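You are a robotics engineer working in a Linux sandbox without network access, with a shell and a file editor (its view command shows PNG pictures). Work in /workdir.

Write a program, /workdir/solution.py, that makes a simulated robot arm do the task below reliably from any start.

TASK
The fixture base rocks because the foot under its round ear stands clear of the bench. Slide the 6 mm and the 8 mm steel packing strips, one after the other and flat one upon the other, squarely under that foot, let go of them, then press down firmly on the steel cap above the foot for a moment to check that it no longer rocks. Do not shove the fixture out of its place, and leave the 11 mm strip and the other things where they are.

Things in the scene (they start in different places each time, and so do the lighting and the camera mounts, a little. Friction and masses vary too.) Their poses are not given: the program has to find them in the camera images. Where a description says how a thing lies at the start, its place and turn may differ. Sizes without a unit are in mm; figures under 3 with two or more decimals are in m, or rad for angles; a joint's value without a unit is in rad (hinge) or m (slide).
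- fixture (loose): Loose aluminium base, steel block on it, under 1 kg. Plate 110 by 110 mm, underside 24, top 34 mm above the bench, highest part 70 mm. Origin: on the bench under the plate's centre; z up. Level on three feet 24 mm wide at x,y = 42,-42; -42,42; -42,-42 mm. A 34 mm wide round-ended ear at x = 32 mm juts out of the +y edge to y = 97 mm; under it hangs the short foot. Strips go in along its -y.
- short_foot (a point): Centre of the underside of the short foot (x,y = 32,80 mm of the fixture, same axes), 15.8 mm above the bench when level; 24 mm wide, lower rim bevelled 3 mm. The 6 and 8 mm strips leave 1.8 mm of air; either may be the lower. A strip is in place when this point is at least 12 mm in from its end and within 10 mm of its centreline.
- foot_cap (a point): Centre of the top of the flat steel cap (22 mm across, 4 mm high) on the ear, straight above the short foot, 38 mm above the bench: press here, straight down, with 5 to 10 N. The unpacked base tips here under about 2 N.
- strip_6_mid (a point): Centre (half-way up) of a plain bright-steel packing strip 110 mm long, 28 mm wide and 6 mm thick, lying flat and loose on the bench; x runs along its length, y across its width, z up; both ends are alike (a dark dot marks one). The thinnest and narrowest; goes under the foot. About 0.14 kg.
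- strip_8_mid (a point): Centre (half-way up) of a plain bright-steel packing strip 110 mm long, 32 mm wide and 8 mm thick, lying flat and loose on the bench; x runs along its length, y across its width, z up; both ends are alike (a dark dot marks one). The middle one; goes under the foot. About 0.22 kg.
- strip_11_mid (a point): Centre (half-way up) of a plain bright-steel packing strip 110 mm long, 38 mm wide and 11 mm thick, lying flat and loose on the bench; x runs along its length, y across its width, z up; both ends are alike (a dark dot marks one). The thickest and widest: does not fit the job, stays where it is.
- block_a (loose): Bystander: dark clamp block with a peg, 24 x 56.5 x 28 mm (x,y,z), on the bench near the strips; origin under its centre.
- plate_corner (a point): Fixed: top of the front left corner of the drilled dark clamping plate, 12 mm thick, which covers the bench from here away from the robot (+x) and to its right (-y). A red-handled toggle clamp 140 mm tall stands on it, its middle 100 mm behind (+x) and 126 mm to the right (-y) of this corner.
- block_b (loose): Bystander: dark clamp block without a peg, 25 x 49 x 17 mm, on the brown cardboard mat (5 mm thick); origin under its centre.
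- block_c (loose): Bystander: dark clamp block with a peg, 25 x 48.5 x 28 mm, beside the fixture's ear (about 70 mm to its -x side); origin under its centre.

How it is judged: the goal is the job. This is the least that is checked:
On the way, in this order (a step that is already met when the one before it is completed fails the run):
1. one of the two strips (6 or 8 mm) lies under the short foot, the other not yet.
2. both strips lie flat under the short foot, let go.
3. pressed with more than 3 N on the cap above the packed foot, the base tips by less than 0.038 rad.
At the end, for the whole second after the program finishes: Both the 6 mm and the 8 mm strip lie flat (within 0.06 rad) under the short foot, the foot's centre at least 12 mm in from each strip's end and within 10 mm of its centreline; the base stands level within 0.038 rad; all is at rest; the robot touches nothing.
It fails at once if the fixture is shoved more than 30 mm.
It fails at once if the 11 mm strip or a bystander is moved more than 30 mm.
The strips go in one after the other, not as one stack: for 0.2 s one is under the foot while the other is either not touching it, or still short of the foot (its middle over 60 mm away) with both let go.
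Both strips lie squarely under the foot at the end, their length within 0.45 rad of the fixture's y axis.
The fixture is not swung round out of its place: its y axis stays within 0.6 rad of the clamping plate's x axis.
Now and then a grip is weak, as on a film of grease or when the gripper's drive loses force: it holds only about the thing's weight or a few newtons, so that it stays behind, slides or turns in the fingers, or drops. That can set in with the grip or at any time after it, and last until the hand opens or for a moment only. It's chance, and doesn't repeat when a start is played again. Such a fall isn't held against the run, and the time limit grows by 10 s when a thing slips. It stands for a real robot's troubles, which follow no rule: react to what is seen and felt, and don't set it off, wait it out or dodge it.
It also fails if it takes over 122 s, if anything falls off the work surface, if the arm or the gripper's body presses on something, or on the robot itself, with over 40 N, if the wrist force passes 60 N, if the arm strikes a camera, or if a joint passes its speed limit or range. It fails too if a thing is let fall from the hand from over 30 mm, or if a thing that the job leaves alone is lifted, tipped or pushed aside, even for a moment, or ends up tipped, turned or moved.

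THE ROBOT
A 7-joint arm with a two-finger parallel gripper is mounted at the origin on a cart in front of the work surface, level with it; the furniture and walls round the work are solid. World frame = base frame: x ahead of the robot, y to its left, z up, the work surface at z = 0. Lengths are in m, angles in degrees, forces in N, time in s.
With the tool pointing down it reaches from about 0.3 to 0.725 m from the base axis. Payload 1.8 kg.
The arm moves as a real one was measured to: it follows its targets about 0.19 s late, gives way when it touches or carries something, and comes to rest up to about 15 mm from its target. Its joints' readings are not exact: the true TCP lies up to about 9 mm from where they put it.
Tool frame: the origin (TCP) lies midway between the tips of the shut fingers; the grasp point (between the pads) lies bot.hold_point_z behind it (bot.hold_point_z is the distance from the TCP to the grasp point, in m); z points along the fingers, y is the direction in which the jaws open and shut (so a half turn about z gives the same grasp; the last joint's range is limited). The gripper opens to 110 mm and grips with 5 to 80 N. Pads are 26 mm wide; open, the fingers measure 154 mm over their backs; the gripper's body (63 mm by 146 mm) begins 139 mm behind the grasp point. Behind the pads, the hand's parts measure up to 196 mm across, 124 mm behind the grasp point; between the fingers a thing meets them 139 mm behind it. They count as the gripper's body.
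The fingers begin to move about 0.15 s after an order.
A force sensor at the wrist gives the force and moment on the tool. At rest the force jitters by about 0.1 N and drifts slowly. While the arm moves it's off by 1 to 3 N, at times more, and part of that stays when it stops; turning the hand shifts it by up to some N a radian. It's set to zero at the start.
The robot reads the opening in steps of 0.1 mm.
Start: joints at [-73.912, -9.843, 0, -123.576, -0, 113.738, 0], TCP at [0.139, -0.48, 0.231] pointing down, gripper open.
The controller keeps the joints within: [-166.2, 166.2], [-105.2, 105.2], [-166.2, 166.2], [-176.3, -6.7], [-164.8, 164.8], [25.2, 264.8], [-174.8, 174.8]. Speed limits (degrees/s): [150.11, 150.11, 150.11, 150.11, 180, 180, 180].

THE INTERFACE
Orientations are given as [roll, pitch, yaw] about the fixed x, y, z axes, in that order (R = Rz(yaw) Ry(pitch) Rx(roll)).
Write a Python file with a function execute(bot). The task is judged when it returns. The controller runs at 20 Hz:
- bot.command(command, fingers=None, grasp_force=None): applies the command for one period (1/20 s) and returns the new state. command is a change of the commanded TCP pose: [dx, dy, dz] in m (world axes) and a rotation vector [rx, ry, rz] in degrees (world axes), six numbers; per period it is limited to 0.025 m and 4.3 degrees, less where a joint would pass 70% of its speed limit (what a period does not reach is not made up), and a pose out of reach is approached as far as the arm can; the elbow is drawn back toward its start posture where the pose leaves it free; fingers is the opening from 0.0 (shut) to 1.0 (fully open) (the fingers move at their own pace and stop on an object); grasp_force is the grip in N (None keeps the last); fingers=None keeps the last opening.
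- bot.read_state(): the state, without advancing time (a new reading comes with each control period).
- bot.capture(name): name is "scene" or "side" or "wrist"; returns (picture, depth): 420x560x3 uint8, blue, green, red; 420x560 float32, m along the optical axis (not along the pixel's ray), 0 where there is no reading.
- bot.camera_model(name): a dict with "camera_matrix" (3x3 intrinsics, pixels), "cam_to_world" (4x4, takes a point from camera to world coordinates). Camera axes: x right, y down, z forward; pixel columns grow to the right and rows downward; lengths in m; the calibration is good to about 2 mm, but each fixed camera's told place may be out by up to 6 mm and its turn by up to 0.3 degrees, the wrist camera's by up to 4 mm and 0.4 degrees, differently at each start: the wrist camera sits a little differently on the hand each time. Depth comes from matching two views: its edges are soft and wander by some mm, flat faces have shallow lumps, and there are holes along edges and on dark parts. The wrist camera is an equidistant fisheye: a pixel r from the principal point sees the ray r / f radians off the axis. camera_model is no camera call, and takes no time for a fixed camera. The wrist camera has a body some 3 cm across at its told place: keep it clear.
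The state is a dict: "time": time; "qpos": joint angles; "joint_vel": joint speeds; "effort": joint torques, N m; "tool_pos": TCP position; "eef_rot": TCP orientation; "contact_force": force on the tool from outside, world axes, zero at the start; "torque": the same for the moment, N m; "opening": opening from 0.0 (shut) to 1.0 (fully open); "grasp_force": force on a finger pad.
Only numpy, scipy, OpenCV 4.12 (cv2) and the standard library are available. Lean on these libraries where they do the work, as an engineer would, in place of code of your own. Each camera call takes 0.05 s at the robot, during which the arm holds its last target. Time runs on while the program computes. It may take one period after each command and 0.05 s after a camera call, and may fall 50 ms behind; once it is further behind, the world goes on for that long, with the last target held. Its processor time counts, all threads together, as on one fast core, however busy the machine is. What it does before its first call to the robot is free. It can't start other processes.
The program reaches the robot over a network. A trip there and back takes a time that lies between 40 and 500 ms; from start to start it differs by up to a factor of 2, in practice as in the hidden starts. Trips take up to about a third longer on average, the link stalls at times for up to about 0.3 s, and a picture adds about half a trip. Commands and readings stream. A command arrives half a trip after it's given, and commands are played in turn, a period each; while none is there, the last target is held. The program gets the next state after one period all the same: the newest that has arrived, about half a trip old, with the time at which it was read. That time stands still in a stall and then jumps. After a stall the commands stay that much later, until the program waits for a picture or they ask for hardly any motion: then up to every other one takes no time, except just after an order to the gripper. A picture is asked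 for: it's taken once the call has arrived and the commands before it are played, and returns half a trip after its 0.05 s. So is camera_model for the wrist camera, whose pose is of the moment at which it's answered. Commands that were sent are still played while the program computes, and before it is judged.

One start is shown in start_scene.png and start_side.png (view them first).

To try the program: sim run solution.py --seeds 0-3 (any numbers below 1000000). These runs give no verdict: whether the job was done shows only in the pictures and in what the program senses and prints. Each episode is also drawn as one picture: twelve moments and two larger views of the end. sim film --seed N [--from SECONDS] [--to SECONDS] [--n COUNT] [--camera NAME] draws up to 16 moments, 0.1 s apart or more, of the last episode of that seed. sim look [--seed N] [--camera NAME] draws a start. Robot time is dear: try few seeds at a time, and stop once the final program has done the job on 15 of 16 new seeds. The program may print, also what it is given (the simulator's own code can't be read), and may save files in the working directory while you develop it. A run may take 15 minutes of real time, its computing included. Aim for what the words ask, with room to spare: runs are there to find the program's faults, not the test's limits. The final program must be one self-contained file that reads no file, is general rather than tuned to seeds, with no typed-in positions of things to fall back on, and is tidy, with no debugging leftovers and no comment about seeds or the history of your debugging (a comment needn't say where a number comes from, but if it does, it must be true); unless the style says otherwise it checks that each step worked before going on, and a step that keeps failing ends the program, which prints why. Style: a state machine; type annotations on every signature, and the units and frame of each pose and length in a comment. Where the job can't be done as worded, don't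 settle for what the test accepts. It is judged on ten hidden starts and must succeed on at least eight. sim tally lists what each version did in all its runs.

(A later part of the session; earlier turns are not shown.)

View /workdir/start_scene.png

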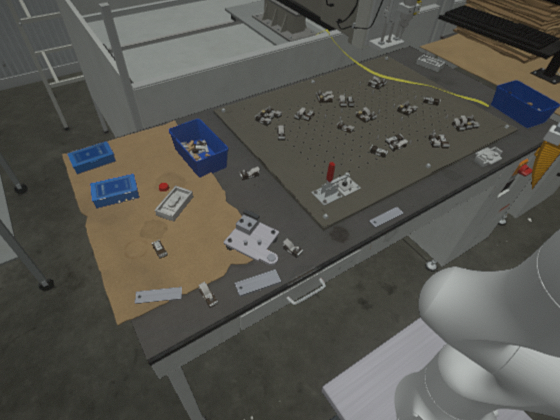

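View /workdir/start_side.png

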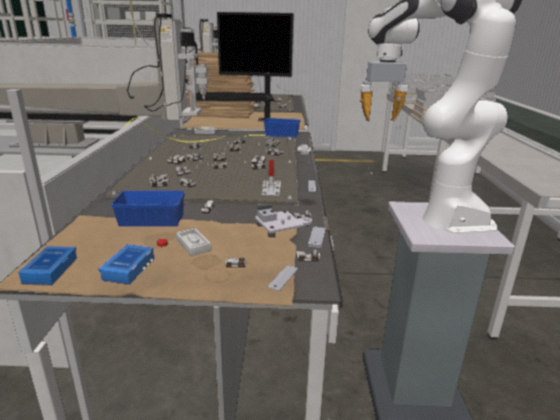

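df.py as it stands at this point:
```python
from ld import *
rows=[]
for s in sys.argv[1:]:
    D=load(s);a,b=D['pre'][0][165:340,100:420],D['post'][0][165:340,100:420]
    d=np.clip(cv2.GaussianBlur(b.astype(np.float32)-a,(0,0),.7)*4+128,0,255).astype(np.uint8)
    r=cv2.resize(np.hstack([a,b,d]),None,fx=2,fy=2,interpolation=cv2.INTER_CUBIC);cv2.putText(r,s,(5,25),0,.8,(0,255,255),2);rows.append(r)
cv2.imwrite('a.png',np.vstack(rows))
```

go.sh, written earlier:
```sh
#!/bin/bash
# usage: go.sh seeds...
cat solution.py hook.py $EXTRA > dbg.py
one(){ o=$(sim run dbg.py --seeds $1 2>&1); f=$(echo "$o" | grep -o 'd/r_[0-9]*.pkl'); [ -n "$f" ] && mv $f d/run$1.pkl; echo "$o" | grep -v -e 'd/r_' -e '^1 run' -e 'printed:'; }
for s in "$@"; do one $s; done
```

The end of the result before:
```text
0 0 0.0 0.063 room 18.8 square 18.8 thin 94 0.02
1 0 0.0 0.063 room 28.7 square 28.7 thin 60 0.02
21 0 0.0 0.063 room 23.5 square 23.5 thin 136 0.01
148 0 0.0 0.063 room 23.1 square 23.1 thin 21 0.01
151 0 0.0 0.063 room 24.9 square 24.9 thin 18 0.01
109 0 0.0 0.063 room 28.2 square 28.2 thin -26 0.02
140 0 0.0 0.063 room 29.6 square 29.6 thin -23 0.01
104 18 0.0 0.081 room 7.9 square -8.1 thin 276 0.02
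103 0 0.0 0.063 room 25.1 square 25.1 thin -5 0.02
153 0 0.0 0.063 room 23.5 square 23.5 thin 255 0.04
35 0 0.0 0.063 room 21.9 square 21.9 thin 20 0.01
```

```bash
cd /workdir; ./go.sh 104 146 157 110; python3 df.py 104 146 157 110
```

View /workdir/a.png

```text
seed 104: ran (73.66 s, 0.94 s of it while the program computed)
  peaks (forces smoothed over 0.04 s; joint_speed as a share of its limit): {'wrist_N': 7.98, 'joint_speed': 0.63}
    8 mm strip: 27 mm in, 3 mm off centre, 19 degrees off square, 16% in sight
    6 mm strip: 28 mm in, 1 mm off centre, 18 degrees off square, 47% in sight
    pressed with 7.5 N; the cap stood 2.3 mm below its level height
    done: the foot is packed and the base stands firm
    |survey@1 foot [612. 104.] -3 appr (18, 0.0, 0.081) 8 {'11': 0.98, '8 ': 0.95, '6 ': 0.95} |locate@12 grip -26/0/50/38 |grasp@15 z-2.2 gap 28.9 |lift@19 hold 82.5/0.5/0.3 |carry@21 hold 82.0/0.4/0.3 |lower@24 z0.5 |slide@30 |release@33 |inspect@35 |locate@36 grip -26/0/46/30 |grasp@40 z0.1 gap 24.6 |lift@44 hold 82.5/0.5/0.3 |carry@45 hold 81.5/0.5/0.3 |lower@50 z8.4 |slide@55 |release@58 |inspect@60 |press@61 z35.8
seed 104 drawn, picture: /workdir/pics/film_30_104.png
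seed 146: ran (72.84 s, 0.86 s of it while the program computed)
  peaks (forces smoothed over 0.04 s; joint_speed as a share of its limit): {'wrist_N': 8.15, 'joint_speed': 0.59}
    8 mm strip: 26 mm in, 0 mm off centre, 0 degrees off square, 53% in sight
    6 mm strip: 28 mm in, 0 mm off centre, 0 degrees off square, 50% in sight
    pressed with 7.6 N; the cap stood 3.1 mm below its level height
    done: the foot is packed and the base stands firm
    |survey@1 foot [519.  45.] 2 appr (0, 0.0, 0.063) 8 {'11': 0.97, '8 ': 0.97, '6 ': 0.94} |locate@12 grip -8/0/50/306 |grasp@16 z-1.3 gap 28.9 |lift@21 hold 63.5/-0.0/0.0 |carry@23 hold 64.0/-0.0/0.0 |lower@27 z0.1 |slide@31 |release@34 |inspect@35 |locate@37 grip -8/0/46/168 |grasp@41 z-0.4 gap 24.6 |lift@44 hold 61.5/1.1/0.5 |carry@46 hold 61.0/1.2/0.6 |lower@50 z8.3 |slide@55 |release@57 |inspect@59 |press@60 z35.2
seed 146 drawn, picture: /workdir/pics/film_31_146.png
seed 157: ran (71.03 s, 1.07 s of it while the program computed)
  peaks (forces smoothed over 0.04 s; joint_speed as a share of its limit): {'wrist_N': 6.96, 'joint_speed': 0.59}
    8 mm strip: 28 mm in, 0 mm off centre, 18 degrees off square, 29% in sight
    6 mm strip: 27 mm in, 2 mm off centre, 17 degrees off square, 53% in sight
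    pressed with 7.6 N; the cap stood 2.0 mm below its level height
    done: the foot is packed and the base stands firm
    |survey@1 foot [624. 117.] 0 appr (18, 0.0, 0.063) 8 {'11': 0.96, '8 ': 0.98, '6 ': 0.96} |locate@12 grip -8/0/50/38 |grasp@16 z-0.6 gap 28.9 |lift@19 hold 65.0/-0.2/-0.4 |carry@21 hold 64.5/-0.3/-0.4 |lower@25 z1.1 |slide@30 |release@32 |inspect@34 |locate@35 grip -8/0/46/1000 |grasp@38 z-0.2 gap 24.6 |lift@41 hold 61.5/0.6/0.3 |carry@43 hold 61.0/0.7/0.3 |lower@46 z8.6 |slide@51 |release@54 |inspect@56 |press@58 z36.2
seed 157 drawn, picture: /workdir/pics/film_32_157.png
seed 110: ran (76.2 s, 1.42 s of it while the program computed)
  peaks (forces smoothed over 0.04 s; joint_speed as a share of its limit): {'wrist_N': 8.2, 'joint_speed': 0.6}
    8 mm strip: 26 mm in, 2 mm off centre, 0 degrees off square, 53% in sight
    6 mm strip: 27 mm in, 2 mm off centre, 1 degrees off square, 50% in sight
    pressed with 7.4 N; the cap stood 2.3 mm below its level height
    done: the foot is packed and the base stands firm
    |survey@1 foot [574.  58.] 0 appr (0, 0.0, 0.063) 8 {'11': 0.97, '6 ': 0.93, '8 ': 0.35} |locate@12 grip -8/-2/50/14 |grasp@20 z-2.4 gap 28.9 |lift@25 hold 62.5/0.1/-0.1 |carry@27 hold 63.0/0.1/-0.1 |lower@31 z0.7 |slide@36 |release@38 |inspect@40 |locate@41 grip -8/0/46/91 |grasp@44 z-0.1 gap 24.6 |lift@49 hold 61.0/0.6/0.4 |carry@51 hold 60.5/0.6/0.5 |lower@54 z8.4 |slide@58 |release@60 |inspect@62 |press@63 z35.8
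seed 110 drawn, picture: /workdir/pics/film_33_110.png
```

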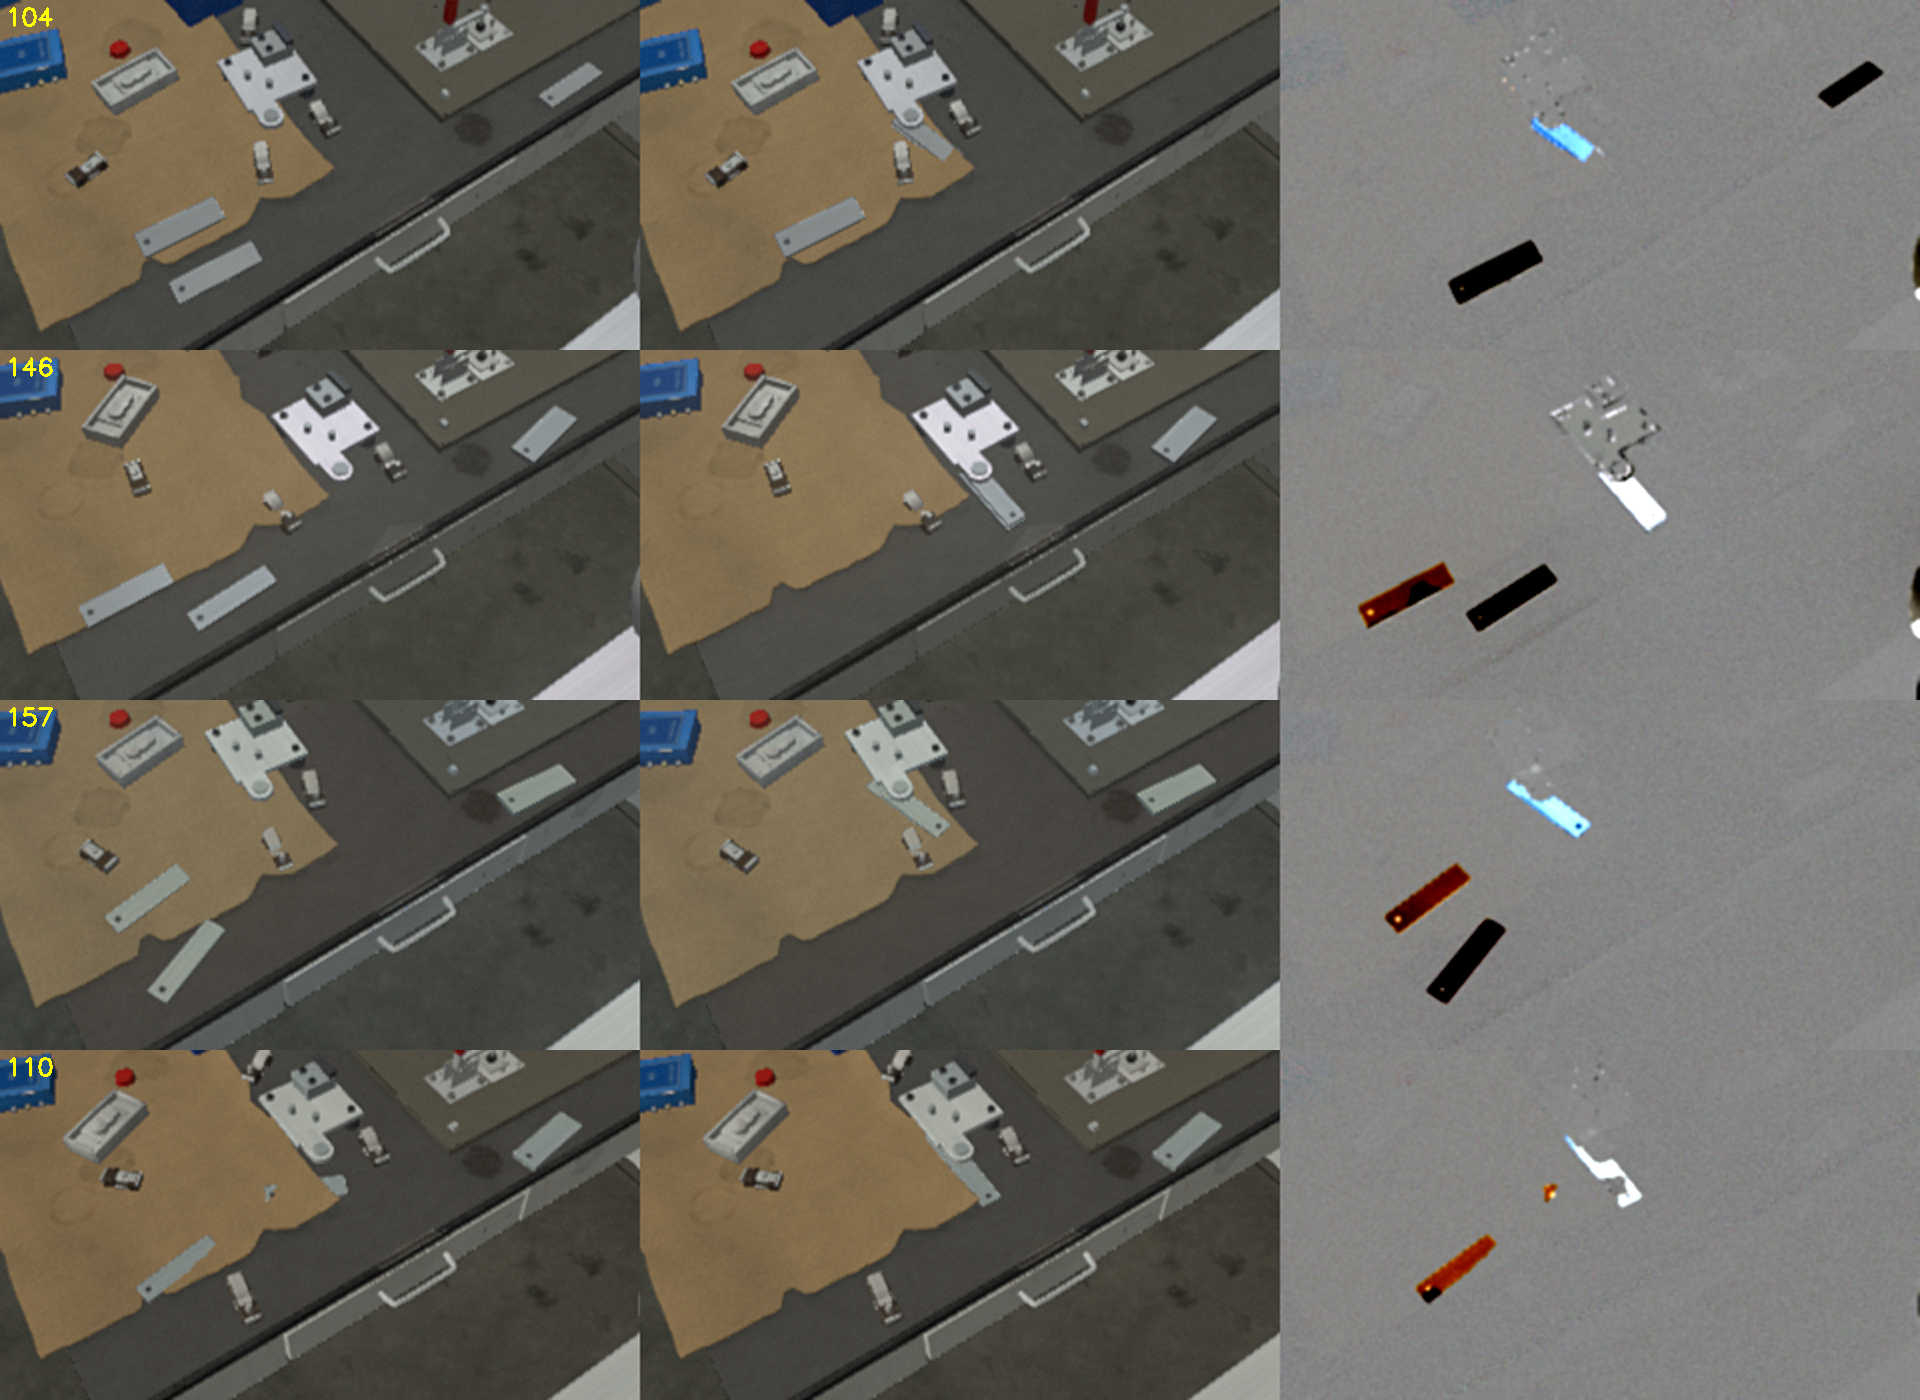

